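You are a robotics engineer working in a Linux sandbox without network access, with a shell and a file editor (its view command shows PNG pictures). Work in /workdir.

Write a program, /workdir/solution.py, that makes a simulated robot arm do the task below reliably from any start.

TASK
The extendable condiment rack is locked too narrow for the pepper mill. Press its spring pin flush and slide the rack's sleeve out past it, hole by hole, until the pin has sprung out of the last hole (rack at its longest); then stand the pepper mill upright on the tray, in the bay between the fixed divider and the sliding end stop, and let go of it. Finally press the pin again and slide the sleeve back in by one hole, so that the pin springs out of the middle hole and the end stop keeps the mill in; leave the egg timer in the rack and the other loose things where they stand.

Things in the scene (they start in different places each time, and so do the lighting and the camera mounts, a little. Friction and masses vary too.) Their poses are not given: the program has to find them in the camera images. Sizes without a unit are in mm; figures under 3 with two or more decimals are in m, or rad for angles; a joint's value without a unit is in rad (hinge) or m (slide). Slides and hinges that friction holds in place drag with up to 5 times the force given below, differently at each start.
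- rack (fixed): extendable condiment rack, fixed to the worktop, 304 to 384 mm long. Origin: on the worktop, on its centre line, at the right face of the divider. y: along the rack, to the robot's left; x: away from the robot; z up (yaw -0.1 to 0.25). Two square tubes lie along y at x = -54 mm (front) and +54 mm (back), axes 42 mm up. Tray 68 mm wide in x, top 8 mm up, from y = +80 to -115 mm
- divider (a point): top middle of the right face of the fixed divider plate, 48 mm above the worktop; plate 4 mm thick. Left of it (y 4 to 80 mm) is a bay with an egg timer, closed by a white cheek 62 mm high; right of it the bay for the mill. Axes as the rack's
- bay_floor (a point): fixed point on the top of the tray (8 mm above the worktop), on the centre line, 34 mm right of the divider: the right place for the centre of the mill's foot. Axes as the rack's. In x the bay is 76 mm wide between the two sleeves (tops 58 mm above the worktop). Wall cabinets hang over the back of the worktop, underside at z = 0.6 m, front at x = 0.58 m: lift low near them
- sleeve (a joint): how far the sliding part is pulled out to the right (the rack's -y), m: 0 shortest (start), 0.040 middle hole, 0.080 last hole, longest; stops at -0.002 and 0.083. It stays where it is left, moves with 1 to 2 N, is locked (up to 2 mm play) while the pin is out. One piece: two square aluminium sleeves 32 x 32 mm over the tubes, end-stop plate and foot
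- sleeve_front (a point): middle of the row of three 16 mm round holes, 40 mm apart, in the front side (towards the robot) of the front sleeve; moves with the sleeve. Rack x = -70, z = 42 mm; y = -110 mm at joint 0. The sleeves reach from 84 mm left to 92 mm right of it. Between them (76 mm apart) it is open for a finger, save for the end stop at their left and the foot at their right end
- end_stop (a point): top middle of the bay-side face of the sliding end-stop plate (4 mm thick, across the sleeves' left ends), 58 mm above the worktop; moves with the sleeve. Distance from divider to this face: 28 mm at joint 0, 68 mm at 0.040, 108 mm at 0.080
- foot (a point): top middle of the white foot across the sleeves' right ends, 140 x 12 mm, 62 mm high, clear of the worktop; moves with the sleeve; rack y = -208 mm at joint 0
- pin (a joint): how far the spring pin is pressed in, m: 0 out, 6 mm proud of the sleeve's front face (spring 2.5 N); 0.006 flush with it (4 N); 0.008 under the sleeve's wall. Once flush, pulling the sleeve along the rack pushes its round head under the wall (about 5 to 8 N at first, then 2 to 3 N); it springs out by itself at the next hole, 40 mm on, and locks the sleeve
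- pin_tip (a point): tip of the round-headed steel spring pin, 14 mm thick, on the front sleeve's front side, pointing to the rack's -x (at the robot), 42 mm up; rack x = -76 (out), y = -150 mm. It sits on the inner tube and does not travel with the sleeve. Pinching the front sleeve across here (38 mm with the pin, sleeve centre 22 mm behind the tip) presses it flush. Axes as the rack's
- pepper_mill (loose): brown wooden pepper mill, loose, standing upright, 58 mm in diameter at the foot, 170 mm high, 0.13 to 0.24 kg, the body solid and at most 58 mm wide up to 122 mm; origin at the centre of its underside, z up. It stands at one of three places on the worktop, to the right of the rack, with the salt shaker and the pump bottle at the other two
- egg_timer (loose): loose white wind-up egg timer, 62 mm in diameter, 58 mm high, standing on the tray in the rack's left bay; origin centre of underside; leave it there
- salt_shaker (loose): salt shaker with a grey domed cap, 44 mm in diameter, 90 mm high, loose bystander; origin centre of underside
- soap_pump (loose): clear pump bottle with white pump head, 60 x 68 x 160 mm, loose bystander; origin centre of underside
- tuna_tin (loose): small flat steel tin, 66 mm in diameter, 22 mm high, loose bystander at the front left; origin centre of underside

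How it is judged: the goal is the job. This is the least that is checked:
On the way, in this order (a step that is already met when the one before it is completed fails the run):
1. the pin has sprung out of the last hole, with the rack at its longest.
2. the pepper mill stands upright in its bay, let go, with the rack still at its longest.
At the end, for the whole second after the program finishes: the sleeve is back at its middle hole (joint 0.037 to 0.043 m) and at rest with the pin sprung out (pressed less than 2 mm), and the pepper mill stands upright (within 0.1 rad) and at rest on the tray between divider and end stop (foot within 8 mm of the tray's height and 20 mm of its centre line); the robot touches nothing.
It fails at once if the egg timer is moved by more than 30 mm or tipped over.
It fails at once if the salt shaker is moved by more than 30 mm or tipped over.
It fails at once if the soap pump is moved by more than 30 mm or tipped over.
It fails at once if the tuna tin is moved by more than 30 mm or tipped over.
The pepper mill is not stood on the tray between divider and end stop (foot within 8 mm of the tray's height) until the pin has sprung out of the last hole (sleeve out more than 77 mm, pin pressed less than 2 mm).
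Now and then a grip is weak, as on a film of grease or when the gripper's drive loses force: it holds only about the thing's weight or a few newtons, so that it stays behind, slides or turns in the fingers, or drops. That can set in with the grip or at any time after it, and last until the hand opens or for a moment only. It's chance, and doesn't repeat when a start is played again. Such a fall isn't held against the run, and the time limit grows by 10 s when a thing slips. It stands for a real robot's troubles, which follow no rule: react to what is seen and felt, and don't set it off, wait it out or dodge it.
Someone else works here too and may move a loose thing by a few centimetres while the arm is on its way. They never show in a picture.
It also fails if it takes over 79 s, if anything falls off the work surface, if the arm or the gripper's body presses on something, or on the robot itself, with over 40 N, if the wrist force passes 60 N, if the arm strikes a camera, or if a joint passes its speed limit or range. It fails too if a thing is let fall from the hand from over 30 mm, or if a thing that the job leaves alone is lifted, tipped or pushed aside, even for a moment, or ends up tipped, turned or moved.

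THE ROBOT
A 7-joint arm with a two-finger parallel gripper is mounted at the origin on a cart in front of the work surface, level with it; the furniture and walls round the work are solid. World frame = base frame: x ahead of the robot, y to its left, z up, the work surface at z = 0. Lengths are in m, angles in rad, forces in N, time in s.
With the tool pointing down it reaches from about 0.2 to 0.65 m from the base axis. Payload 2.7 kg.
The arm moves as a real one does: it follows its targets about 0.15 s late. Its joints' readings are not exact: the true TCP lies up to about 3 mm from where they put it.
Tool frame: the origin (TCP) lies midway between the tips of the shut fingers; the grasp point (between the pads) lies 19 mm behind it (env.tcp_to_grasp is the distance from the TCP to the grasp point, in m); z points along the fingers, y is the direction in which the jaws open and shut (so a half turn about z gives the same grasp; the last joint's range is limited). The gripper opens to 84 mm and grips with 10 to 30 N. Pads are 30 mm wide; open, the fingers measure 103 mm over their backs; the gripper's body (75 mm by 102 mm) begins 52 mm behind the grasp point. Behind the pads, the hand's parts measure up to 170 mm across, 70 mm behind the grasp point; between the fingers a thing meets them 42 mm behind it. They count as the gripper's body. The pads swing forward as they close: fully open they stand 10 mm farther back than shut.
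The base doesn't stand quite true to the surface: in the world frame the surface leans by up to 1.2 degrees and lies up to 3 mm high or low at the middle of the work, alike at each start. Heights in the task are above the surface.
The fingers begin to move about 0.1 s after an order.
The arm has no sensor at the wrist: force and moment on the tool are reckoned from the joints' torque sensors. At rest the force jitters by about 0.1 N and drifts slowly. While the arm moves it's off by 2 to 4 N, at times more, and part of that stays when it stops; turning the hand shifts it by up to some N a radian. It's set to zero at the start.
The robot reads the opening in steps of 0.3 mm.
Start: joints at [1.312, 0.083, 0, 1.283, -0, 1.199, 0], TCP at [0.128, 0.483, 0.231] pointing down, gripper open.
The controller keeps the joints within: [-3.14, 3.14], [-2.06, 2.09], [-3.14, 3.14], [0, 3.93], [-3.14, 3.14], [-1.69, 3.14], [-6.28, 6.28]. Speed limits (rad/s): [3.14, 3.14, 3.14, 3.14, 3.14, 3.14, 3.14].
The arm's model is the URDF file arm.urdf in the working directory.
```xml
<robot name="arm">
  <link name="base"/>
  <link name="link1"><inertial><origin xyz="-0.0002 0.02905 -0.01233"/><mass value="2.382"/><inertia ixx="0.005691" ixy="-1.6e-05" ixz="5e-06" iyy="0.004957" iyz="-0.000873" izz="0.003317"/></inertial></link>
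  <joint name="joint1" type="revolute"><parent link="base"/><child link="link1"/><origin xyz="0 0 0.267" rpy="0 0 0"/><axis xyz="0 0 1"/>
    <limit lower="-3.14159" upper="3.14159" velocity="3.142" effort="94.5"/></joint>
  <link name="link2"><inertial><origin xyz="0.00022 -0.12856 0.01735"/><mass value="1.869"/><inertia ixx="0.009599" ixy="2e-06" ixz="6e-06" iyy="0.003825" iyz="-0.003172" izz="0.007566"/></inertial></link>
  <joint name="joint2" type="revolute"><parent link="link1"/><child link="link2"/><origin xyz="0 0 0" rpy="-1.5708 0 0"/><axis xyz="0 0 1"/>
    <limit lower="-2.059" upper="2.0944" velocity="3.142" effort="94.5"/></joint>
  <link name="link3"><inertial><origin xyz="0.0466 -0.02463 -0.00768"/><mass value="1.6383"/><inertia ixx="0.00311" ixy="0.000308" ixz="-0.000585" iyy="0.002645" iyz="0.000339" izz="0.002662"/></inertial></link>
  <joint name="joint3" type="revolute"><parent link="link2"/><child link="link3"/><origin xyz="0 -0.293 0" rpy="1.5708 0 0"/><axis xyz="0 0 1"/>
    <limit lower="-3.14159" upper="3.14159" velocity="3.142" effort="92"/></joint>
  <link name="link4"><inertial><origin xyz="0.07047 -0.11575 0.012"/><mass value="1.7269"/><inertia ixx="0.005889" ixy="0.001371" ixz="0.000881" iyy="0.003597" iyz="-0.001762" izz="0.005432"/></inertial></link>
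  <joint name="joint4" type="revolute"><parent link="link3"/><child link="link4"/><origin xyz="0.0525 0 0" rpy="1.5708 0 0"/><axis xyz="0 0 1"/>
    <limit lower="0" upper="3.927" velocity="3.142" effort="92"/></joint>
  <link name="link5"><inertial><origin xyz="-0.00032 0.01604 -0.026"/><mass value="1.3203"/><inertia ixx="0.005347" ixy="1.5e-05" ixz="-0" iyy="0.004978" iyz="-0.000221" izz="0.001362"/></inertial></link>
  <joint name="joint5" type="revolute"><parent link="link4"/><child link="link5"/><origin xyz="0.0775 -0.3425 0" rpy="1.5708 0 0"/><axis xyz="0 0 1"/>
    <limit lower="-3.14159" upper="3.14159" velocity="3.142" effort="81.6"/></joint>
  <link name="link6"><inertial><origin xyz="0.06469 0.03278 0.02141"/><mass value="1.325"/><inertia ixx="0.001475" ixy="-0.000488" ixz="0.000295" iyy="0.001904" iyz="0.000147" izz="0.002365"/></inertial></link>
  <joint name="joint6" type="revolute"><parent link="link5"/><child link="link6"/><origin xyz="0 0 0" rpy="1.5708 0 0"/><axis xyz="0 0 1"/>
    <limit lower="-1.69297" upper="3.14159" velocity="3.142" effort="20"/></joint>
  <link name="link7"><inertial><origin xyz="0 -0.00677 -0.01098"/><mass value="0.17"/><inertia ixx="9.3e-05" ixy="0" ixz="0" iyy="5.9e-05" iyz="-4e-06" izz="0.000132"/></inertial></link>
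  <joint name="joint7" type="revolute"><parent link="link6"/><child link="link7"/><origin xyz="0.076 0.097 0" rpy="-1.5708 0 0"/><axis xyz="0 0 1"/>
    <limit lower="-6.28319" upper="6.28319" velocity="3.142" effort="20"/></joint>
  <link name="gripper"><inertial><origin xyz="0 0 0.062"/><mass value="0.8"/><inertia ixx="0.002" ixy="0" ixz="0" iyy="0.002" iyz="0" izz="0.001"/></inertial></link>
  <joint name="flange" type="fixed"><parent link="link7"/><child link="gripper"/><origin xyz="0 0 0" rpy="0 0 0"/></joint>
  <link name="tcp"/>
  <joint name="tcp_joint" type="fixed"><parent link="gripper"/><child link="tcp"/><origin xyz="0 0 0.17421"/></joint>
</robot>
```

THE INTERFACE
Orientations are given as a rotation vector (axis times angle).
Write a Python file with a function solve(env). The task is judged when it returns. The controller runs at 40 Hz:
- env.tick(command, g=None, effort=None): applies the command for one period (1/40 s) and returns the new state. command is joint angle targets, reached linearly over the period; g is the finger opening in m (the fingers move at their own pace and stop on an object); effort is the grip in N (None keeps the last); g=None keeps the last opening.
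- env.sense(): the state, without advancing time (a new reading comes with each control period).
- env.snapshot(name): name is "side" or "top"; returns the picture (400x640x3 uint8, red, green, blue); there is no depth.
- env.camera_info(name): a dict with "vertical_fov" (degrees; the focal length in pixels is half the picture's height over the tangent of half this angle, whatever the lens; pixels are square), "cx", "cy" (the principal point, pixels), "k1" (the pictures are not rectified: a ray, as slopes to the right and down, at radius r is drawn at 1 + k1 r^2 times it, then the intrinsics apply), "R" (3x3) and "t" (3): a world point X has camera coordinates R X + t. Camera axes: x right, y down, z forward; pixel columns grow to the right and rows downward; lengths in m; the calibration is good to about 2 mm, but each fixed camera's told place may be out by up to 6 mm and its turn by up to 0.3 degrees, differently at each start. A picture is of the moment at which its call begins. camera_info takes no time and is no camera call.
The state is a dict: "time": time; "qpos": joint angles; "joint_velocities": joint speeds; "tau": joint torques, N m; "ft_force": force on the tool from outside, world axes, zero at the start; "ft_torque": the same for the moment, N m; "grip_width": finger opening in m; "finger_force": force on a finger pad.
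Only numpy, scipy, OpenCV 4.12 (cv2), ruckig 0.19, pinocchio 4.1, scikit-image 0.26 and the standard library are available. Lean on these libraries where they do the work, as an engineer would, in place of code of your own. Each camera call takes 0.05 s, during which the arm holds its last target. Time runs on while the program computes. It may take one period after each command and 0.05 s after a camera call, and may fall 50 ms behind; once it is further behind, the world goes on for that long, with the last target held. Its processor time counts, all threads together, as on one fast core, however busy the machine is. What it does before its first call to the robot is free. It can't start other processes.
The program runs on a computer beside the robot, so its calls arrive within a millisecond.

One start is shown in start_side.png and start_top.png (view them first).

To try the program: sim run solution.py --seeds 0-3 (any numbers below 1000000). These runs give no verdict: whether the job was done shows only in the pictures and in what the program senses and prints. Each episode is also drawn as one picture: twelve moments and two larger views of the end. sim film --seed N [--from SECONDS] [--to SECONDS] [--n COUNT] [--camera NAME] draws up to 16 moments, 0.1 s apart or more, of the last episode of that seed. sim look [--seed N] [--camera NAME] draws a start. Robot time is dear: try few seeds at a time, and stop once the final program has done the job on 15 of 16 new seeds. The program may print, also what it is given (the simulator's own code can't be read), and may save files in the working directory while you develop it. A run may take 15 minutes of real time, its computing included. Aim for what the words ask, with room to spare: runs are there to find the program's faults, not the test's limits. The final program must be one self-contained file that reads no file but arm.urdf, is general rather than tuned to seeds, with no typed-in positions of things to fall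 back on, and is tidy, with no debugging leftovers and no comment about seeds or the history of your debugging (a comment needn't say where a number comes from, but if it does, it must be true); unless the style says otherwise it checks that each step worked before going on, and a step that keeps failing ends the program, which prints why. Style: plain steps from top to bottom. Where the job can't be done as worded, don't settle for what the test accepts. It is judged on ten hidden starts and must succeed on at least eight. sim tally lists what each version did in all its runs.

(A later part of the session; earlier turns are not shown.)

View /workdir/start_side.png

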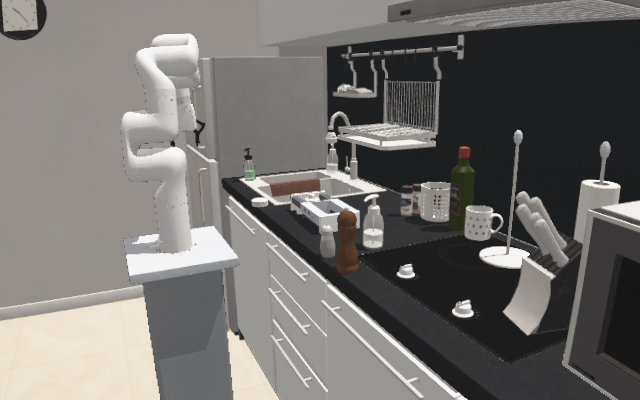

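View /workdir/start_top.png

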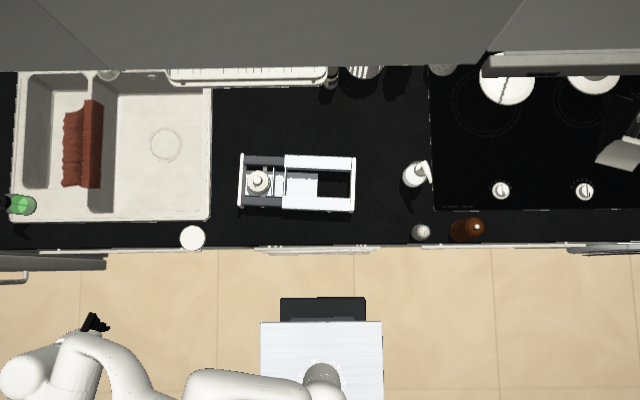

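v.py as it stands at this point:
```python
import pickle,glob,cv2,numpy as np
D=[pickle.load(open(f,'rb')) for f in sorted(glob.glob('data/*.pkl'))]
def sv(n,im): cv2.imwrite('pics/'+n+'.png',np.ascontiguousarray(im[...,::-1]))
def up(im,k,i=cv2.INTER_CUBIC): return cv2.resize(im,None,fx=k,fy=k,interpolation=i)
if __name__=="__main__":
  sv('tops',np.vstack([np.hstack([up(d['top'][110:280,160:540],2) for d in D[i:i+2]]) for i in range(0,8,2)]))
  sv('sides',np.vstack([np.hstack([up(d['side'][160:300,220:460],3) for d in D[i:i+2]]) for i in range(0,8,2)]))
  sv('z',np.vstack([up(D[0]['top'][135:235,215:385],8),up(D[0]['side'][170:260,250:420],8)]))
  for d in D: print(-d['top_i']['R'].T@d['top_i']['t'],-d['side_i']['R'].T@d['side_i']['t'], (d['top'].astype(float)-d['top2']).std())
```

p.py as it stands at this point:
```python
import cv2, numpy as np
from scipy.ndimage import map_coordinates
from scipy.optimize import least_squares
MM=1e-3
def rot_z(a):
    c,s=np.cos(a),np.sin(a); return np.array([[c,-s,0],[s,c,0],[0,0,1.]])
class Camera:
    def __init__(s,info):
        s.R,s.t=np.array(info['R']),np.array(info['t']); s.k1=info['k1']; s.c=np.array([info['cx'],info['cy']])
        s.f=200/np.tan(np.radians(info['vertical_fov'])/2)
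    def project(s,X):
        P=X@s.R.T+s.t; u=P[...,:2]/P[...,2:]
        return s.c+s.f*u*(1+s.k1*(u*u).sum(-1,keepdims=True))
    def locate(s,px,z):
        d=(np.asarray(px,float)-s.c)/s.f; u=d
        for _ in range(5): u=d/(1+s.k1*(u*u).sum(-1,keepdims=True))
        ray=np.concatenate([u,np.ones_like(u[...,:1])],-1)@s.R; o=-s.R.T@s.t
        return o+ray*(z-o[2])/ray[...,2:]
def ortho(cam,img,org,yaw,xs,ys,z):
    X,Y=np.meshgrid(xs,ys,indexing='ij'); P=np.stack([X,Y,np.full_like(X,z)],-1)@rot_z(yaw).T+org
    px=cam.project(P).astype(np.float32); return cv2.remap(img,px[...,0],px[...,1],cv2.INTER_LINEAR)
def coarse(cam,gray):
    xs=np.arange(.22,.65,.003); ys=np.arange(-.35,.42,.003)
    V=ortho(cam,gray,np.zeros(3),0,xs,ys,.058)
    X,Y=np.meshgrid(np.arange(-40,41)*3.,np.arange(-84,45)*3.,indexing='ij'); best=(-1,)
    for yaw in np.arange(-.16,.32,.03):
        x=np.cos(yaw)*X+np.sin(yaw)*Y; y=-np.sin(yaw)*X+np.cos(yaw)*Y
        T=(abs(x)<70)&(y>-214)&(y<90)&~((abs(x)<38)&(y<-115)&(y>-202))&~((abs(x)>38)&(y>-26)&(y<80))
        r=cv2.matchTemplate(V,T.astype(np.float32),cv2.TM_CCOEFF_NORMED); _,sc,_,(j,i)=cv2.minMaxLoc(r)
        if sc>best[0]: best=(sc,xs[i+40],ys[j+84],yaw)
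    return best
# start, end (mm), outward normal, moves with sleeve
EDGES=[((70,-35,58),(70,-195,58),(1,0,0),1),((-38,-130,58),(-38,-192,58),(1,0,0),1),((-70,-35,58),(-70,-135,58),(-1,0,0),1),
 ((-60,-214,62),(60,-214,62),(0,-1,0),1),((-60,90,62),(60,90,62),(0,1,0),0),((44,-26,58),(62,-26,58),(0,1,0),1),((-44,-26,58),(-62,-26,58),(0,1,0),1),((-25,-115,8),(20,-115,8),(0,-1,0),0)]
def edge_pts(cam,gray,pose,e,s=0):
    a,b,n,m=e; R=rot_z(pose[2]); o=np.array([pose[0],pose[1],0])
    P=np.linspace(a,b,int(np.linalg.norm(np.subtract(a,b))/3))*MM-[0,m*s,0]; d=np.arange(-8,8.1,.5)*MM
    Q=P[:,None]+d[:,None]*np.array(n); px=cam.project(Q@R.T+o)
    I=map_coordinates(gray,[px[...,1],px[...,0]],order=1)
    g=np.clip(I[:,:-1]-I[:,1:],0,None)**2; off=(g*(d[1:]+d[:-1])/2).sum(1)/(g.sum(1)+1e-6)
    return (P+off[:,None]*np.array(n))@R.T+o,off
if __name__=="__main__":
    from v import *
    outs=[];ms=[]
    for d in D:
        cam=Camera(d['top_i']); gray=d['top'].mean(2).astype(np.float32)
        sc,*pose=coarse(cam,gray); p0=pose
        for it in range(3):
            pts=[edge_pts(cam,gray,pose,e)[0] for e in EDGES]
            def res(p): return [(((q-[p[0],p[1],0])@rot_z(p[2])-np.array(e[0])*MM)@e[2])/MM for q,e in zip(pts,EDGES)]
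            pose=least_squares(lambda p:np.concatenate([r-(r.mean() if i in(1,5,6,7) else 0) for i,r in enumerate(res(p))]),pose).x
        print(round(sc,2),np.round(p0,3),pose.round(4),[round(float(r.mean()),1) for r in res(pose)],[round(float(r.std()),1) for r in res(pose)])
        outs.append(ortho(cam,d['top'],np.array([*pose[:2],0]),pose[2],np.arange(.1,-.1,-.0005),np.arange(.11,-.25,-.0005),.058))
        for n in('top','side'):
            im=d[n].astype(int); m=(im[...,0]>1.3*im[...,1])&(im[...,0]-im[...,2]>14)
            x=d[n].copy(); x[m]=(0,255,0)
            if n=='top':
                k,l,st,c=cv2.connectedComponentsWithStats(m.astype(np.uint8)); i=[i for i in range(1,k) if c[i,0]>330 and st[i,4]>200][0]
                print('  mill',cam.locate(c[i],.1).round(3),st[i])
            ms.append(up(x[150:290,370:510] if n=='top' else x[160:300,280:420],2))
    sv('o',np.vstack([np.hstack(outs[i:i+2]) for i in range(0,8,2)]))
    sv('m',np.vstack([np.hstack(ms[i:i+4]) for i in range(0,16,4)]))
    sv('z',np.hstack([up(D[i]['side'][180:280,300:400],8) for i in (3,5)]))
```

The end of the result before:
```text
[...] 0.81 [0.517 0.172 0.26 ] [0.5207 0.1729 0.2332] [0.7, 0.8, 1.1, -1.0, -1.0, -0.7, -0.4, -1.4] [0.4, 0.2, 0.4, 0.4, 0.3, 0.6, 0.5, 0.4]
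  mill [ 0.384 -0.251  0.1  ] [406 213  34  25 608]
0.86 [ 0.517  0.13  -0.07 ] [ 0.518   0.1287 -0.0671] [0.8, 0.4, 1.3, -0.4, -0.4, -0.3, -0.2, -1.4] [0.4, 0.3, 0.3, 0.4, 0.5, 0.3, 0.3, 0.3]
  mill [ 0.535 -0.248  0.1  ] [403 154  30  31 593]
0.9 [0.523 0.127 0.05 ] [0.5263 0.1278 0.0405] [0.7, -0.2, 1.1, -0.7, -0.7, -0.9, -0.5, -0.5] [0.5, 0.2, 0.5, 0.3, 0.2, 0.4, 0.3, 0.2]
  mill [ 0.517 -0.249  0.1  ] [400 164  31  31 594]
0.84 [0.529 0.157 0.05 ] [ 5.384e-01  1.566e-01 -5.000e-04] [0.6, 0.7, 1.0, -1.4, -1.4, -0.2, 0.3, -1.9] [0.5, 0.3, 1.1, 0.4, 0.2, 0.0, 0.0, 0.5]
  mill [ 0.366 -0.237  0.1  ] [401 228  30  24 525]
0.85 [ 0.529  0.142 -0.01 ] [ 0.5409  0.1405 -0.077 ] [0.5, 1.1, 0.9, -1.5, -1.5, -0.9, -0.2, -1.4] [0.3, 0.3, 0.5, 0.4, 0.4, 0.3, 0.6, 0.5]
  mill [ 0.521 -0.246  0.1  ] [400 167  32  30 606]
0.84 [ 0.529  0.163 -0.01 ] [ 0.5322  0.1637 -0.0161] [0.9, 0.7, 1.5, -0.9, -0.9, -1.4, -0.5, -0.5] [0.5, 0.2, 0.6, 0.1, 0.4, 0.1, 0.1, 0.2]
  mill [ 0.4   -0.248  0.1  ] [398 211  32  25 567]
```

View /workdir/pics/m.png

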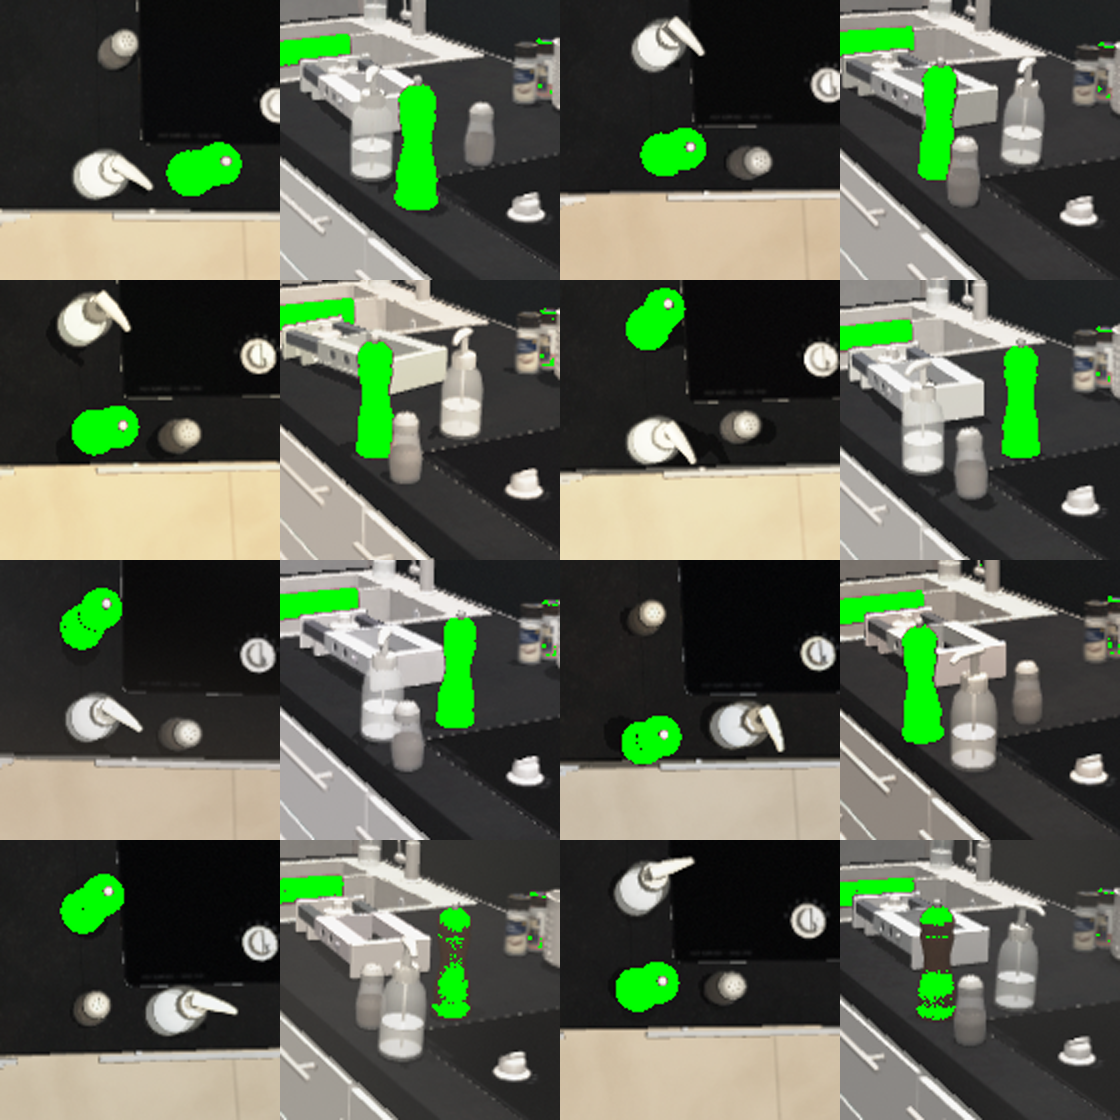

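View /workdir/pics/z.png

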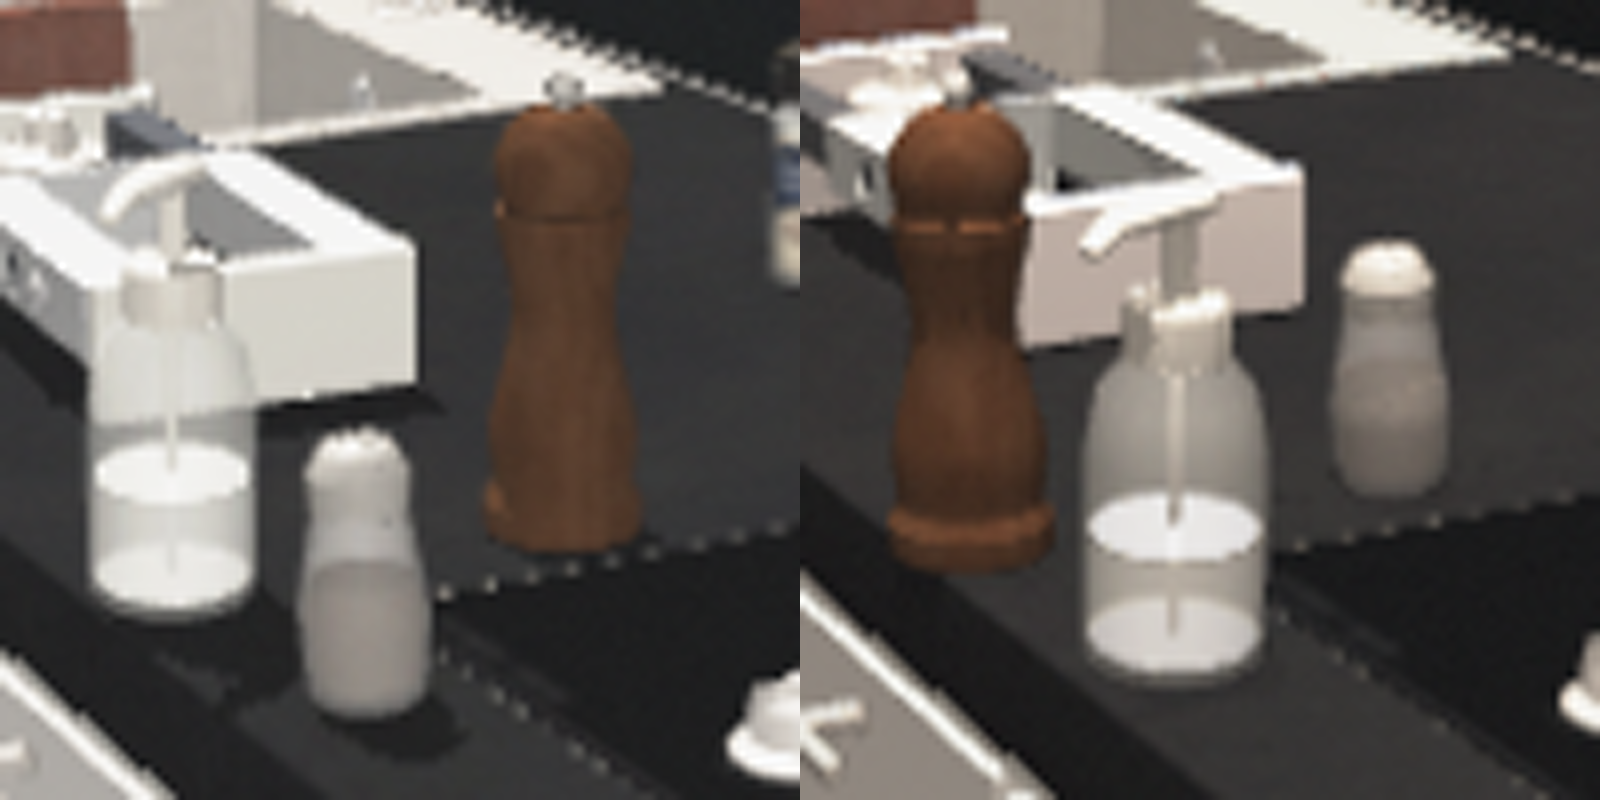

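```bash
cd /workdir; mkdir -p logs; cat > e1.py <<'E'
import sys; sys.path.insert(0,'/workdir')
import numpy as np, pinocchio as pin, pickle, cv2
from scipy.spatial.transform import Rotation as Ro
exec(open('p.py').read().split('if __name__')[0])
model=pin.buildModelFromUrdf('arm.urdf'); data=model.createData(); F=model.getFrameId('tcp')
def fk(q):
    pin.framesForwardKinematics(model,data,q); return data.oMf[F].translation.copy(),data.oMf[F].rotation.copy()
def solve(env):
    L=[];S={'s':env.sense()}; q=S['s']['qpos'].copy(); P=np.r_[fk(q)[0],1.312,0]; tag=['']; pics={}
    def step(p,g=None,e=None):
        R=rot_z(p[3])@np.diag([1,-1,-1.])@Ro.from_rotvec([0,p[4],0]).as_matrix()
        for _ in range(3):
            x,r=fk(q); J=pin.computeFrameJacobian(model,data,q,F,pin.LOCAL_WORLD_ALIGNED); i=[0,1,3,4,5,6]
            q[i]+=np.linalg.solve(J[:,i],np.r_[p[:3]-x,pin.log3(R@r.T)])
        s=S['s']=env.tick(q.copy(),g,e); P[:]=p
        L.append((tag[0],s['time'],P.copy(),fk(s['qpos'])[0],s['ft_force'],s['grip_width'],s['finger_force'],s['ft_torque']))
    def move(p,T,g=None,e=None):
        a=P.copy(); n=int(T*40)
        for k in range(1,n+1):
            u=k/n; step(a+(p-a)*u**3*(10-15*u+6*u*u),g,e)
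    def wait(T,g=None,e=None): move(P.copy(),T,g,e)
    cam=Camera(env.camera_info('top')); gray=env.snapshot('top').mean(2).astype(np.float32)
    sc,*pose=coarse(cam,gray)
    for it in range(3):
        pts=[edge_pts(cam,gray,pose,e)[0] for e in EDGES]
        def res(p): return [(((q-[p[0],p[1],0])@rot_z(p[2])-np.array(e[0])*MM)@e[2])/MM for q,e in zip(pts,EDGES)]
        pose=least_squares(lambda p:np.concatenate([r-(r.mean() if i in(1,5,6,7) else 0) for i,r in enumerate(res(p))]),pose).x
    Rr=rot_z(pose[2]); o=np.array([*pose[:2],0])
    def at(x,y,z,yaw=0,tilt=0): return np.r_[o+Rr@np.array([x,y,z])*MM,pose[2]+yaw,tilt]
    def pinch(ax,w):
        f0=S['s']['ft_force'].copy(); g=S['s']['grip_width']
        for k in range(120):
            f=(S['s']['ft_force']-f0)@ax
            if abs(f)<2: g=max(g-.0006,w-.004)
            p=P.copy(); p[:3]+=ax*np.clip(f*.0012,-.015,.015)/40; step(p,g,10)
    try:
        move(at(0,-208,100),3,.06); tag[0]='down'; move(at(0,-208,42),1); wait(.4)
        tag[0]='foot'; pinch(Rr[:,1],.012); o+=Rr[:,1]*((P[:3]-at(0,-208,42)[:3])@Rr[:,1])
        tag[0]='mv'; wait(.6,.05); move(at(0,-208,100),.7); move(at(-54,-150,100,np.pi/2),1.5,.075); move(at(-54,-150,26,np.pi/2),1); wait(.4)
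        tag[0]='pin'; pinch(Rr[:,0],.032); o+=Rr[:,0]*((P[:3]-at(-54,-208,42)[:3])@Rr[:,0]); wait(.5,0,30)
        pics['a']=env.snapshot('side')
        tag[0]='pull'; f0=S['s']['ft_force'].copy()
        for k in range(100):
            p=P.copy(); p[:3]-=Rr[:,1]*(.0006 if k<58 else .0002); step(p)
            if (S['s']['ft_force']-f0)@Rr[:,1]>28: break
        wait(.4); tag[0]='rel'; wait(.6,.06); move(at(-54,-150,26,np.pi/2),.8); wait(.4); tag[0]='probe'; wait(.8,.037,10); wait(.5,.06); tag[0]='mv'
        move(at(-54,-150,100,np.pi/2),.7); move(np.r_[.29,0,.13,P[3:]],1.2); wait(.3); pics['b']=env.snapshot('top')
    finally: pickle.dump((L,pose,pics),open('logs/e1.pkl','wb'))
E
sim run e1.py --seeds 0; python - <<'E'
import pickle,numpy as np
from p import *
from v import sv,up
L,pose,pics=pickle.load(open('logs/e1.pkl','rb')); R=rot_z(pose[2]); o=np.r_[pose[:2],0]
np.set_printoptions(precision=1,suppress=True,floatmode='fixed')
for i,l in enumerate(L):
    if i%(3 if l[0] in('foot','pin','pull','probe') else 10)==0: print(l[0],round(l[1],2),(l[2][:3]-o)@R*1e3,(l[3]-o)@R*1e3,l[4]@R,round(l[5]*1e3,1),round(l[6],1))
sv('z',np.vstack([up(pics['a'][100:300,160:480],4),up(pics['b'],2)]))
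E
```

View /workdir/pics/z.png

```text
seed 0: ran (24.75 s)
  peaks (forces smoothed over 0.04 s; joint_speed as a share of its limit): {'wrist_N': 18.75, 'joint_speed': 0.56}
seed 0 drawn, picture: /workdir/pics/film_9_0.png
1 run
 0.07 [-439.3  317.9  231.3] [-439.3  317.9  231.3] [-0.0  0.0 -0.1] 84.1 0.0
 0.33 [-436.4  314.4  230.4] [-438.8  317.2  231.1] [-0.5 -0.7  0.1] 60.4 0.0
 0.57 [-421.5  296.6  226.0] [-431.4  308.4  228.9] [-0.9  1.5 -1.6] 60.1 0.0
 0.82 [-389.9  258.8  216.5] [-409.5  282.4  222.4] [-0.2  1.3  0.4] 60.1 0.0
 1.07 [-341.6  201.0  202.1] [-370.1  235.9  210.9] [ 0.2  0.3 -0.3] 60.1 0.0
 1.32 [-280.5  127.8  183.9] [-315.4  171.2  194.7] [ 1.9 -0.1  0.2] 60.1 0.0
 1.57 [-212.8   46.7  163.6] [-250.6   94.4  175.4] [ 3.5 -0.8  0.1] 60.1 0.0
 1.82 [-145.8  -33.4  143.6] [-182.7   13.2  155.2] [ 5.9 -2.5  0.1] 60.1 0.0
 2.08 [ -86.8 -104.0  126.0] [-119.0  -63.7  136.2] [ 5.5 -4.5 -0.4] 60.1 0.0
 2.33 [ -41.7 -158.1  112.5] [ -65.9 -128.2  120.1] [ 7.1 -6.3 -0.9] 60.1 0.0
 2.58 [ -13.6 -191.8  104.1] [ -28.2 -174.2  108.5] [ 7.7 -7.2  0.1] 60.1 0.0
 2.83 [  -1.7 -206.0  100.5] [  -7.4 -199.5  102.1] [ 7.1 -7.8  0.2] 60.1 0.0
down 3.08 [  -0.0 -208.0  100.0] [  -0.6 -207.5  100.1] [ 8.7 -6.7 -1.0] 60.1 0.0
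down 3.33 [  -0.0 -208.0   92.4] [   0.2 -208.0   98.4] [ 8.0 -7.4 -0.1] 60.1 0.0
down 3.58 [  -0.0 -208.0   68.3] [   0.4 -208.0   83.1] [ 6.7 -7.4  0.1] 60.1 0.0
down 3.83 [  -0.0 -208.0   46.6] [  -0.0 -208.0   57.7] [ 7.8 -8.3  0.1] 60.1 0.0
down 4.08 [  -0.0 -208.0   42.0] [  -0.3 -208.0   43.3] [ 6.9 -6.8  0.2] 60.1 0.0
down 4.33 [  -0.0 -208.0   42.0] [  -0.1 -208.0   41.9] [ 7.5 -7.0  0.0] 60.1 0.0
foot 4.5 [  -0.0 -208.0   42.0] [  -0.0 -208.0   42.0] [ 7.5 -7.1  0.1] 60.1 0.0
foot 4.58 [  -0.0 -208.0   42.0] [  -0.0 -208.0   42.0] [ 7.4 -7.0  0.0] 59.6 0.0
foot 4.65 [  -0.0 -208.0   42.0] [  -0.0 -208.0   42.0] [ 7.4 -7.0  0.1] 57.9 0.0
foot 4.72 [  -0.0 -208.0   42.0] [   0.0 -208.0   42.0] [ 7.5 -7.0  0.0] 56.1 0.0
foot 4.8 [  -0.0 -208.0   42.0] [  -0.0 -208.0   42.0] [ 7.5 -7.0  0.0] 54.1 0.0
foot 4.88 [  -0.0 -208.0   42.0] [  -0.0 -208.0   42.0] [ 7.4 -7.1  0.1] 52.4 0.0
foot 4.95 [  -0.0 -208.0   42.0] [   0.0 -208.0   42.0] [ 7.4 -7.0  0.0] 50.7 0.0
foot 5.03 [  -0.0 -208.0   42.0] [  -0.0 -208.0   42.0] [ 7.3 -7.1 -0.0] 48.7 0.0
foot 5.1 [  -0.0 -208.0   42.0] [  -0.0 -208.0   42.0] [ 7.4 -7.1  0.0] 47.0 0.0
foot 5.17 [  -0.0 -208.1   42.0] [   0.0 -208.0   42.0] [ 7.3 -7.2  0.1] 45.3 0.0
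foot 5.25 [  -0.0 -208.1   42.0] [   0.0 -208.0   42.0] [ 7.2 -7.3  0.1] 43.3 0.0
foot 5.33 [  -0.0 -208.1   42.0] [   0.0 -208.1   42.0] [ 7.4 -7.1  0.0] 41.6 0.0
foot 5.4 [  -0.0 -208.1   42.0] [   0.0 -208.1   42.0] [ 7.3 -7.0  0.0] 39.9 0.0
foot 5.47 [  -0.0 -208.1   42.0] [   0.0 -208.1   42.0] [ 7.3 -7.2  0.1] 38.2 0.0
foot 5.55 [  -0.0 -208.1   42.0] [   0.0 -208.1   42.0] [ 7.4 -7.2  0.2] 36.2 0.0
foot 5.62 [  -0.0 -208.1   42.0] [   0.0 -208.1   42.0] [ 7.3 -7.1  0.1] 34.5 0.0
foot 5.7 [  -0.0 -208.2   42.0] [   0.0 -208.1   42.0] [ 7.2 -7.1  0.0] 32.8 0.0
foot 5.78 [  -0.0 -208.2   42.0] [  -0.0 -208.1   42.0] [ 7.4 -7.2  0.2] 30.8 0.0
foot 5.85 [  -0.0 -208.2   42.0] [   0.0 -208.2   42.0] [ 7.4 -7.1  0.0] 29.1 0.0
foot 5.92 [  -0.0 -208.2   42.0] [  -0.0 -208.2   42.0] [ 7.5 -7.1  0.0] 27.4 0.0
foot 6.0 [  -0.0 -208.2   42.0] [   0.0 -208.2   42.0] [ 7.6 -7.1  0.1] 25.4 0.0
foot 6.08 [  -0.0 -208.2   42.0] [   0.0 -208.2   42.0] [ 7.4 -7.2  0.0] 23.7 0.0
foot 6.15 [  -0.0 -208.3   42.0] [  -0.0 -208.2   42.0] [ 7.5 -7.1 -0.1] 21.9 0.0
foot 6.22 [  -0.0 -208.3   42.0] [  -0.0 -208.2   42.0] [ 7.4 -7.2 -0.2] 19.9 0.0
foot 6.3 [  -0.0 -208.3   42.0] [   0.0 -208.3   42.0] [ 7.4 -7.1 -0.1] 18.2 0.0
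foot 6.38 [  -0.0 -208.3   42.0] [  -0.0 -208.3   42.0] [ 7.6 -7.0 -0.2] 16.5 0.0
foot 6.45 [  -0.0 -208.3   42.0] [   0.0 -208.3   42.0] [ 7.4 -7.1 -0.0] 14.5 0.0
foot 6.53 [  -0.0 -208.3   42.0] [  -0.0 -208.3   42.0] [ 7.5 -7.1 -0.1] 12.8 0.0
foot 6.6 [  -0.0 -208.3   42.0] [   0.0 -208.3   42.1] [ 7.1 -6.4  0.4] 11.7 9.9
foot 6.67 [  -0.0 -208.3   42.0] [   0.0 -208.3   42.1] [ 7.2 -6.7  0.5] 11.7 9.9
foot 6.75 [  -0.0 -208.2   42.0] [   0.0 -208.3   42.1] [ 7.3 -6.6  0.5] 11.7 9.9
foot 6.83 [  -0.0 -208.2   42.0] [   0.0 -208.2   42.1] [ 7.3 -6.7  0.4] 11.7 9.9
foot 6.9 [  -0.0 -208.2   42.0] [   0.0 -208.2   42.1] [ 7.2 -6.9  0.5] 11.7 9.9
foot 6.97 [  -0.0 -208.2   42.0] [   0.0 -208.2   42.0] [ 7.2 -6.7  0.3] 11.7 9.9
foot 7.05 [  -0.0 -208.1   42.0] [   0.0 -208.2   42.0] [ 7.3 -6.9  0.4] 11.7 9.9
foot 7.12 [  -0.0 -208.1   42.0] [   0.0 -208.2   42.0] [ 7.2 -6.9  0.3] 11.7 9.9
foot 7.2 [  -0.0 -208.1   42.0] [   0.0 -208.2   42.1] [ 7.3 -6.7  0.3] 11.7 9.9
foot 7.28 [  -0.0 -208.1   42.0] [   0.0 -208.2   42.0] [ 7.3 -6.8  0.2] 11.7 9.9
foot 7.35 [  -0.0 -208.1   42.0] [   0.0 -208.2   42.1] [ 7.3 -6.8  0.4] 11.7 9.9
foot 7.42 [  -0.0 -208.1   42.0] [   0.0 -208.2   42.1] [ 7.3 -7.0  0.1] 11.7 9.9
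mv 7.58 [  -0.0 -208.1   42.0] [  -0.0 -208.2   42.0] [ 7.4 -6.8 -0.2] 14.2 0.0
mv 7.83 [  -0.0 -208.1   42.0] [   0.0 -208.1   42.0] [ 7.7 -6.8 -0.2] 49.6 0.0
mv 8.07 [  -0.0 -208.1   42.0] [  -0.0 -208.1   42.0] [ 7.9 -6.7 -0.2] 49.9 0.0
mv 8.32 [  -0.0 -208.1   59.7] [  -0.5 -208.0   46.0] [ 7.3 -8.4 -0.4] 49.9 0.0
mv 8.57 [  -0.0 -208.1   94.0] [  -0.1 -208.0   75.5] [ 7.3 -8.0 -1.5] 49.9 0.0
mv 8.82 [  -0.1 -208.0  100.0] [   0.6 -208.1   98.7] [ 7.6 -7.4 -1.2] 49.9 0.0
mv 9.07 [  -3.9 -203.9  100.0] [  -1.0 -207.0  100.1] [ 7.2 -9.0 -1.0] 75.0 0.0
mv 9.32 [ -15.6 -191.3  100.0] [  -8.3 -199.3  100.0] [ 8.1 -5.9 -0.4] 75.0 0.0
mv 9.57 [ -32.0 -173.7  100.0] [ -22.5 -183.9  100.0] [ 4.9 -3.0  0.1] 75.0 0.0
mv 9.82 [ -46.3 -158.3  100.0] [ -38.6 -166.5  100.0] [ 2.9 -0.8  0.0] 75.0 0.0
mv 10.07 [ -53.3 -150.8  100.0] [ -50.0 -154.2  100.0] [-0.4  0.7 -0.7] 75.0 0.0
mv 10.32 [ -54.0 -150.1   99.7] [ -53.7 -150.2  100.0] [-1.0 -0.7 -0.1] 75.0 0.0
mv 10.57 [ -54.0 -150.1   85.4] [ -53.7 -150.0   95.8] [-2.0  0.1  0.8] 75.0 0.0
mv 10.82 [ -54.0 -150.1   52.7] [ -53.5 -150.0   72.1] [-2.3 -0.0  1.4] 75.0 0.0
mv 11.07 [ -54.0 -150.1   29.0] [ -54.1 -150.1   40.6] [-2.8  0.1 -0.8] 75.0 0.0
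mv 11.32 [ -54.0 -150.1   26.0] [ -54.4 -150.1   26.7] [-3.2 -0.3 -0.9] 75.0 0.0
mv 11.57 [ -54.0 -150.1   26.0] [ -54.1 -150.1   25.9] [-3.1  0.2 -0.5] 75.0 0.0
pin 11.7 [ -54.0 -150.1   26.0] [ -54.0 -150.1   26.0] [-3.1  0.2 -0.6] 75.0 0.0
pin 11.78 [ -54.0 -150.1   26.0] [ -54.0 -150.1   26.0] [-3.0  0.2 -0.5] 74.4 0.0
pin 11.85 [ -54.0 -150.1   26.0] [ -54.0 -150.1   26.0] [-3.1  0.1 -0.5] 72.7 0.0
pin 11.93 [ -54.0 -150.1   26.0] [ -54.0 -150.1   26.0] [-3.1  0.2 -0.5] 71.0 0.0
pin 12.0 [ -53.9 -150.1   26.0] [ -54.0 -150.1   26.0] [-3.0  0.2 -0.5] 69.0 0.0
pin 12.07 [ -53.9 -150.1   26.0] [ -54.0 -150.1   26.0] [-3.0  0.3 -0.6] 67.3 0.0
pin 12.15 [ -53.9 -150.1   26.0] [ -53.9 -150.1   26.0] [-2.9  0.2 -0.6] 65.5 0.0
pin 12.22 [ -53.9 -150.1   26.0] [ -53.9 -150.1   26.0] [-3.1  0.4 -0.6] 63.6 0.0
pin 12.3 [ -53.9 -150.1   26.0] [ -53.9 -150.1   26.0] [-3.1  0.3 -0.7] 61.8 0.0
pin 12.38 [ -53.8 -150.1   26.0] [ -53.9 -150.1   26.0] [-3.1  0.4 -0.6] 60.1 0.0
pin 12.45 [ -53.8 -150.1   26.0] [ -53.9 -150.1   26.0] [-3.1  0.3 -0.5] 58.1 0.0
pin 12.53 [ -53.8 -150.1   26.0] [ -53.8 -150.1   26.0] [-3.0  0.3 -0.6] 56.4 0.0
pin 12.6 [ -53.8 -150.1   26.0] [ -53.8 -150.1   26.0] [-2.8  0.3 -0.5] 54.7 0.0
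pin 12.68 [ -53.8 -150.1   26.0] [ -53.8 -150.1   26.0] [-3.0  0.3 -0.6] 53.0 0.0
pin 12.75 [ -53.7 -150.1   26.0] [ -53.8 -150.1   26.0] [-3.0  0.4 -0.5] 51.0 0.0
pin 12.82 [ -53.7 -150.1   26.0] [ -53.9 -150.1   26.0] [-4.7  0.3  1.2] 49.3 1.0
pin 12.9 [ -53.9 -150.1   26.0] [ -54.1 -150.1   25.9] [-5.4  0.1  3.0] 47.6 1.3
pin 12.97 [ -54.1 -150.1   26.0] [ -54.2 -150.1   26.0] [-5.3 -0.1  3.0] 46.2 1.4
pin 13.05 [ -54.3 -150.1   26.0] [ -54.4 -150.1   26.0] [-5.1 -0.2  2.8] 46.2 1.4
pin 13.12 [ -54.4 -150.1   26.0] [ -54.5 -150.0   26.0] [-5.1 -0.1  3.2] 45.9 1.4
pin 13.2 [ -54.6 -150.1   26.0] [ -54.7 -150.1   26.1] [-5.2 -0.1  3.5] 44.5 1.5
pin 13.28 [ -54.8 -150.1   26.0] [ -54.8 -150.1   26.1] [-5.3 -0.5  2.9] 42.7 1.5
pin 13.35 [ -55.0 -150.1   26.0] [ -55.1 -150.1   26.1] [-5.7 -0.4  3.3] 41.6 1.6
pin 13.43 [ -55.2 -150.1   26.0] [ -55.3 -150.1   26.0] [-5.9 -0.2  3.2] 41.6 1.6
pin 13.5 [ -55.5 -150.1   26.0] [ -55.5 -150.1   26.1] [-5.9 -0.1  3.2] 41.6 1.5
pin 13.57 [ -55.7 -150.1   26.0] [ -55.7 -150.0   26.1] [-5.7 -0.3  3.0] 41.6 1.5
pin 13.65 [ -55.9 -150.1   26.0] [ -55.9 -150.1   26.1] [-5.6 -0.4  2.8] 41.6 1.5
pin 13.72 [ -56.1 -150.1   26.0] [ -56.2 -150.1   26.0] [-5.4 -0.4  2.8] 41.6 1.5
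pin 13.8 [ -56.3 -150.1   26.0] [ -56.4 -150.1   26.1] [-5.0 -0.3  2.8] 41.6 1.4
pin 13.88 [ -56.5 -150.1   26.0] [ -56.6 -150.1   26.1] [-5.2  0.0  3.2] 41.0 1.4
pin 13.95 [ -56.7 -150.1   26.0] [ -56.7 -150.1   26.1] [-5.8 -0.0  3.4] 39.3 1.5
pin 14.03 [ -56.9 -150.1   26.0] [ -56.9 -150.1   26.1] [-5.6  0.1  3.5] 37.9 1.6
pin 14.1 [ -57.1 -150.1   26.0] [ -57.1 -150.1   26.1] [-5.6  0.1  3.5] 37.9 1.6
pin 14.18 [ -57.3 -150.1   26.0] [ -57.3 -150.1   26.1] [-5.5  0.2  3.4] 37.9 1.5
pin 14.25 [ -57.5 -150.1   26.0] [ -57.5 -150.1   26.1] [-5.5  0.2  3.4] 37.9 1.5
pin 14.32 [ -57.7 -150.1   26.0] [ -57.7 -150.1   26.1] [-5.4  0.1  3.2] 37.9 1.5
pin 14.4 [ -57.9 -150.1   26.0] [ -57.9 -150.1   26.1] [-5.1 -0.1  3.2] 37.9 1.5
pin 14.47 [ -58.1 -150.1   26.0] [ -58.1 -150.1   26.1] [-5.1 -0.2  3.2] 37.9 1.4
pin 14.55 [ -58.3 -150.1   26.0] [ -58.3 -150.1   26.1] [-5.4 -0.3  3.3] 37.3 1.4
pin 14.62 [ -58.5 -150.1   26.0] [ -58.5 -150.1   26.1] [-5.3 -0.5  3.1] 36.2 1.5
pin 14.7 [ -58.5 -150.1   26.0] [ -58.5 -150.1   26.2] [-2.9 -0.2  0.5] 35.6 2.7
pin 14.78 [ -58.5 -150.1   26.0] [ -57.8 -150.1   26.4] [ 14.1   1.3 -10.6] 33.1 11.3
pin 14.85 [ -58.5 -150.1   26.0] [ -57.0 -150.1   26.6] [ 6.5  1.1 -4.9] 31.3 33.1
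pin 14.93 [ -58.5 -150.1   26.0] [ -57.0 -150.1   26.6] [ 6.5  1.1 -4.4] 31.3 33.1
pin 15.0 [ -58.5 -150.1   26.0] [ -57.0 -150.1   26.6] [ 6.3  1.1 -4.4] 31.3 33.2
pin 15.07 [ -58.5 -150.1   26.0] [ -57.0 -150.1   26.6] [ 6.3  1.1 -4.2] 31.3 33.2
pin 15.15 [ -58.5 -150.1   26.0] [ -57.0 -150.1   26.6] [ 6.2  1.1 -4.3] 31.3 33.2
pull 15.28 [ -58.5 -151.9   26.0] [ -57.0 -150.2   26.6] [ 6.5  1.7 -4.3] 31.3 33.2
pull 15.35 [ -58.5 -153.7   26.0] [ -57.0 -150.5   26.6] [ 6.6  5.1 -4.7] 31.3 33.6
pull 15.43 [ -58.5 -155.5   26.0] [ -57.0 -151.0   26.6] [ 7.1  6.9 -5.4] 31.3 34.3
pull 15.5 [ -58.5 -157.3   26.0] [ -57.0 -152.2   26.5] [ 6.7  7.0 -5.6] 31.3 34.6
pull 15.57 [ -58.5 -159.1   26.0] [ -57.0 -153.8   26.5] [ 7.5  7.9 -5.9] 31.3 34.5
pull 15.65 [ -58.5 -160.9   26.0] [ -57.0 -155.2   26.5] [ 8.6  8.6 -6.6] 31.3 34.8
pull 15.72 [ -58.5 -162.7   26.0] [ -57.0 -157.2   26.5] [ 9.2  7.5 -6.4] 31.3 34.5
pull 15.8 [ -58.5 -164.5   26.0] [ -57.0 -159.5   26.4] [ 8.2  5.6 -7.4] 31.3 33.9
pull 15.88 [ -58.5 -166.3   26.0] [ -57.0 -161.6   26.4] [ 7.6  6.2 -7.0] 31.3 33.6
pull 15.95 [ -58.5 -168.1   26.0] [ -57.0 -163.6   26.4] [ 7.8  6.5 -7.4] 31.3 33.5
pull 16.02 [ -58.5 -169.9   26.0] [ -57.0 -165.4   26.3] [ 8.3  6.2 -7.4] 31.3 33.5
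pull 16.1 [ -58.5 -171.7   26.0] [ -57.0 -167.2   26.3] [ 8.4  6.4 -7.7] 31.3 33.4
pull 16.18 [ -58.5 -173.5   26.0] [ -57.0 -169.0   26.3] [ 8.5  6.1 -8.3] 31.3 33.4
pull 16.25 [ -58.5 -175.3   26.0] [ -57.0 -170.7   26.2] [ 8.6  5.6 -7.6] 31.3 33.4
pull 16.32 [ -58.5 -177.1   26.0] [ -57.0 -172.6   26.2] [ 7.8  5.7 -7.8] 31.3 33.3
pull 16.4 [ -58.5 -178.9   26.0] [ -57.0 -174.3   26.2] [ 8.1  5.3 -8.7] 31.3 33.3
pull 16.48 [ -58.5 -180.7   26.0] [ -57.0 -176.1   26.1] [ 9.7  6.2 -9.1] 31.3 33.3
pull 16.55 [ -58.5 -182.5   26.0] [ -57.0 -177.9   26.1] [ 9.9  6.2 -9.4] 31.3 33.3
pull 16.62 [ -58.5 -184.3   26.0] [ -57.0 -179.7   26.1] [ 9.3  6.3 -9.9] 31.3 33.2
pull 16.7 [ -58.5 -185.3   26.0] [ -57.0 -181.5   26.1] [  9.2   5.0 -10.3] 31.3 33.1
pull 16.77 [ -58.5 -185.9   26.0] [ -57.0 -183.4   26.0] [ 10.1   2.4 -11.3] 31.3 32.6
pull 16.85 [ -58.5 -186.5   26.0] [ -57.0 -185.2   26.0] [ 10.3   4.1 -10.9] 31.3 32.0
pull 16.93 [ -58.5 -187.1   26.0] [ -57.0 -185.7   26.0] [ 10.9   3.3 -11.0] 31.3 32.3
pull 17.0 [ -58.5 -187.7   26.0] [ -57.0 -186.1   26.0] [ 10.8   3.3 -10.9] 31.3 32.5
pull 17.07 [ -58.5 -188.3   26.0] [ -57.0 -186.6   26.0] [ 10.9   4.0 -10.5] 31.3 32.6
pull 17.15 [ -58.5 -188.9   26.0] [ -57.0 -187.1   26.0] [ 10.5   3.6 -10.7] 31.3 32.6
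pull 17.23 [ -58.5 -189.5   26.0] [ -57.0 -187.7   26.0] [ 10.7   3.5 -10.9] 31.3 32.6
pull 17.3 [ -58.5 -190.1   26.0] [ -57.0 -188.3   26.0] [ 10.8   3.5 -11.2] 31.3 32.6
pull 17.38 [ -58.5 -190.7   26.0] [ -57.0 -188.9   25.9] [ 10.9   3.1 -11.3] 31.3 32.6
pull 17.45 [ -58.5 -191.3   26.0] [ -57.0 -189.5   25.9] [ 10.6   2.5 -11.5] 31.3 32.6
pull 17.52 [ -58.5 -191.9   26.0] [ -57.0 -190.1   25.9] [ 10.5   2.2 -12.0] 31.3 32.6
pull 17.6 [ -58.5 -192.5   26.0] [ -57.0 -190.7   25.9] [ 10.3   2.3 -12.8] 31.3 32.6
pull 17.68 [ -58.5 -193.1   26.0] [ -57.0 -191.3   25.9] [ 10.2   2.5 -12.9] 31.3 32.6
pull 17.75 [ -58.5 -193.3   26.0] [ -57.0 -191.5   25.9] [  9.8   5.5 -12.4] 31.3 33.0
pull 17.82 [ -58.5 -193.3   26.0] [ -57.0 -191.6   25.9] [  9.9   6.1 -12.2] 31.3 33.4
pull 17.9 [ -58.5 -193.3   26.0] [ -57.0 -191.6   25.9] [  9.8   6.3 -12.3] 31.3 33.5
pull 17.98 [ -58.5 -193.3   26.0] [ -57.0 -191.6   25.9] [  9.8   6.3 -12.2] 31.3 33.6
pull 18.05 [ -58.5 -193.3   26.0] [ -57.0 -191.6   25.9] [  9.9   6.3 -12.2] 31.3 33.6
rel 18.12 [ -58.5 -193.3   26.0] [ -57.0 -191.6   25.9] [  9.9   6.4 -12.2] 31.3 33.6
rel 18.38 [ -58.5 -193.3   26.0] [ -58.6 -193.1   25.8] [-1.9 -0.3 -0.9] 56.1 0.0
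rel 18.62 [ -58.5 -193.3   26.0] [ -58.5 -193.2   26.0] [-1.7 -0.4 -1.1] 59.9 0.0
rel 18.88 [ -58.5 -190.1   26.0] [ -58.5 -193.0   26.0] [-1.5 -0.9 -1.0] 59.9 0.0
rel 19.12 [ -58.5 -169.1   26.0] [ -58.5 -182.4   26.0] [-1.7 -0.6 -0.2] 59.9 0.0
rel 19.38 [ -58.5 -151.3   26.0] [ -58.5 -159.8   26.0] [-2.9 -0.8 -1.9] 59.9 0.0
rel 19.62 [ -58.5 -150.1   26.0] [ -58.5 -150.3   26.0] [-0.9  0.8  0.2] 59.9 0.0
rel 19.88 [ -58.5 -150.1   26.0] [ -58.6 -150.0   26.0] [-1.3  0.6  0.5] 59.9 0.0
probe 19.93 [ -58.5 -150.1   26.0] [ -58.5 -150.0   26.0] [-1.1  0.6  0.5] 59.9 0.0
probe 20.0 [ -58.5 -150.1   26.0] [ -58.5 -150.1   26.0] [-1.2  0.7  0.5] 59.9 0.0
probe 20.07 [ -58.5 -150.1   26.0] [ -58.5 -150.1   26.0] [-1.1  0.7  0.3] 50.4 0.0
probe 20.15 [ -58.5 -150.1   26.0] [ -58.6 -150.1   26.0] [-4.8  0.4  2.7] 39.0 1.6
probe 20.23 [ -58.5 -150.1   26.0] [ -58.9 -150.1   25.9] [-3.5  0.4  2.9] 37.0 1.2
probe 20.3 [ -58.5 -150.1   26.0] [ -58.9 -150.0   26.0] [-3.4  0.3  2.8] 37.0 1.1
probe 20.38 [ -58.5 -150.1   26.0] [ -58.9 -150.1   26.0] [-3.4  0.2  2.6] 37.0 1.1
probe 20.45 [ -58.5 -150.1   26.0] [ -58.9 -150.1   26.0] [-3.3  0.3  2.6] 37.0 1.1
probe 20.52 [ -58.5 -150.1   26.0] [ -58.9 -150.1   26.0] [-3.3  0.3  2.7] 37.0 1.1
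probe 20.6 [ -58.5 -150.1   26.0] [ -58.9 -150.1   26.0] [-3.2  0.3  2.6] 37.0 1.1
probe 20.68 [ -58.5 -150.1   26.0] [ -58.9 -150.1   26.0] [-3.3  0.3  2.5] 37.0 1.1
probe 20.75 [ -58.5 -150.1   26.0] [ -58.9 -150.1   26.0] [-3.2  0.3  2.6] 37.0 1.1
probe 20.82 [ -58.5 -150.1   26.0] [ -59.0 -150.1   25.9] [-2.9  0.2  0.4] 39.6 0.5
probe 20.9 [ -58.5 -150.1   26.0] [ -58.7 -150.1   26.0] [-1.4  0.3  0.2] 50.4 0.0
probe 20.98 [ -58.5 -150.1   26.0] [ -58.5 -150.1   26.0] [-1.5  0.4  0.0] 59.6 0.0
probe 21.05 [ -58.5 -150.1   26.0] [ -58.5 -150.1   26.0] [-1.5  0.4  0.0] 59.9 0.0
probe 21.12 [ -58.5 -150.1   26.0] [ -58.5 -150.1   26.0] [-1.6  0.3  0.0] 59.9 0.0
probe 21.2 [ -58.5 -150.1   26.0] [ -58.5 -150.1   26.0] [-1.5  0.5  0.1] 59.9 0.0
mv 21.38 [ -58.5 -150.1   33.7] [ -58.7 -150.1   26.6] [-1.4  0.5  0.1] 59.9 0.0
mv 21.62 [ -58.5 -150.1   77.4] [ -59.2 -150.1   50.6] [-1.8 -0.2 -2.3] 59.9 0.0
mv 21.88 [ -58.5 -150.1  100.0] [ -57.8 -150.0   91.4] [-2.4 -0.6 -0.0] 59.9 0.0
mv 22.12 [ -67.0 -150.0  101.5] [ -59.6 -150.0  100.3] [-1.5  0.6 -1.2] 59.9 0.0
mv 22.38 [-112.5 -149.4  109.3] [ -83.5 -149.8  104.4] [-0.9  1.6 -0.4] 59.9 0.0
mv 22.62 [-178.4 -148.6  120.7] [-141.0 -149.0  114.8] [-1.0  0.6 -1.7] 59.9 0.0
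mv 22.88 [-223.9 -148.1  128.5] [-201.0 -148.3  125.2] [-1.9  1.7 -0.4] 59.9 0.0
mv 23.12 [-232.3 -148.0  130.0] [-229.2 -148.0  129.7] [-1.7 -0.4 -0.1] 59.9 0.0
mv 23.38 [-232.3 -148.0  130.0] [-232.2 -148.0  130.1] [-1.8  0.8 -0.9] 59.9 0.0
```

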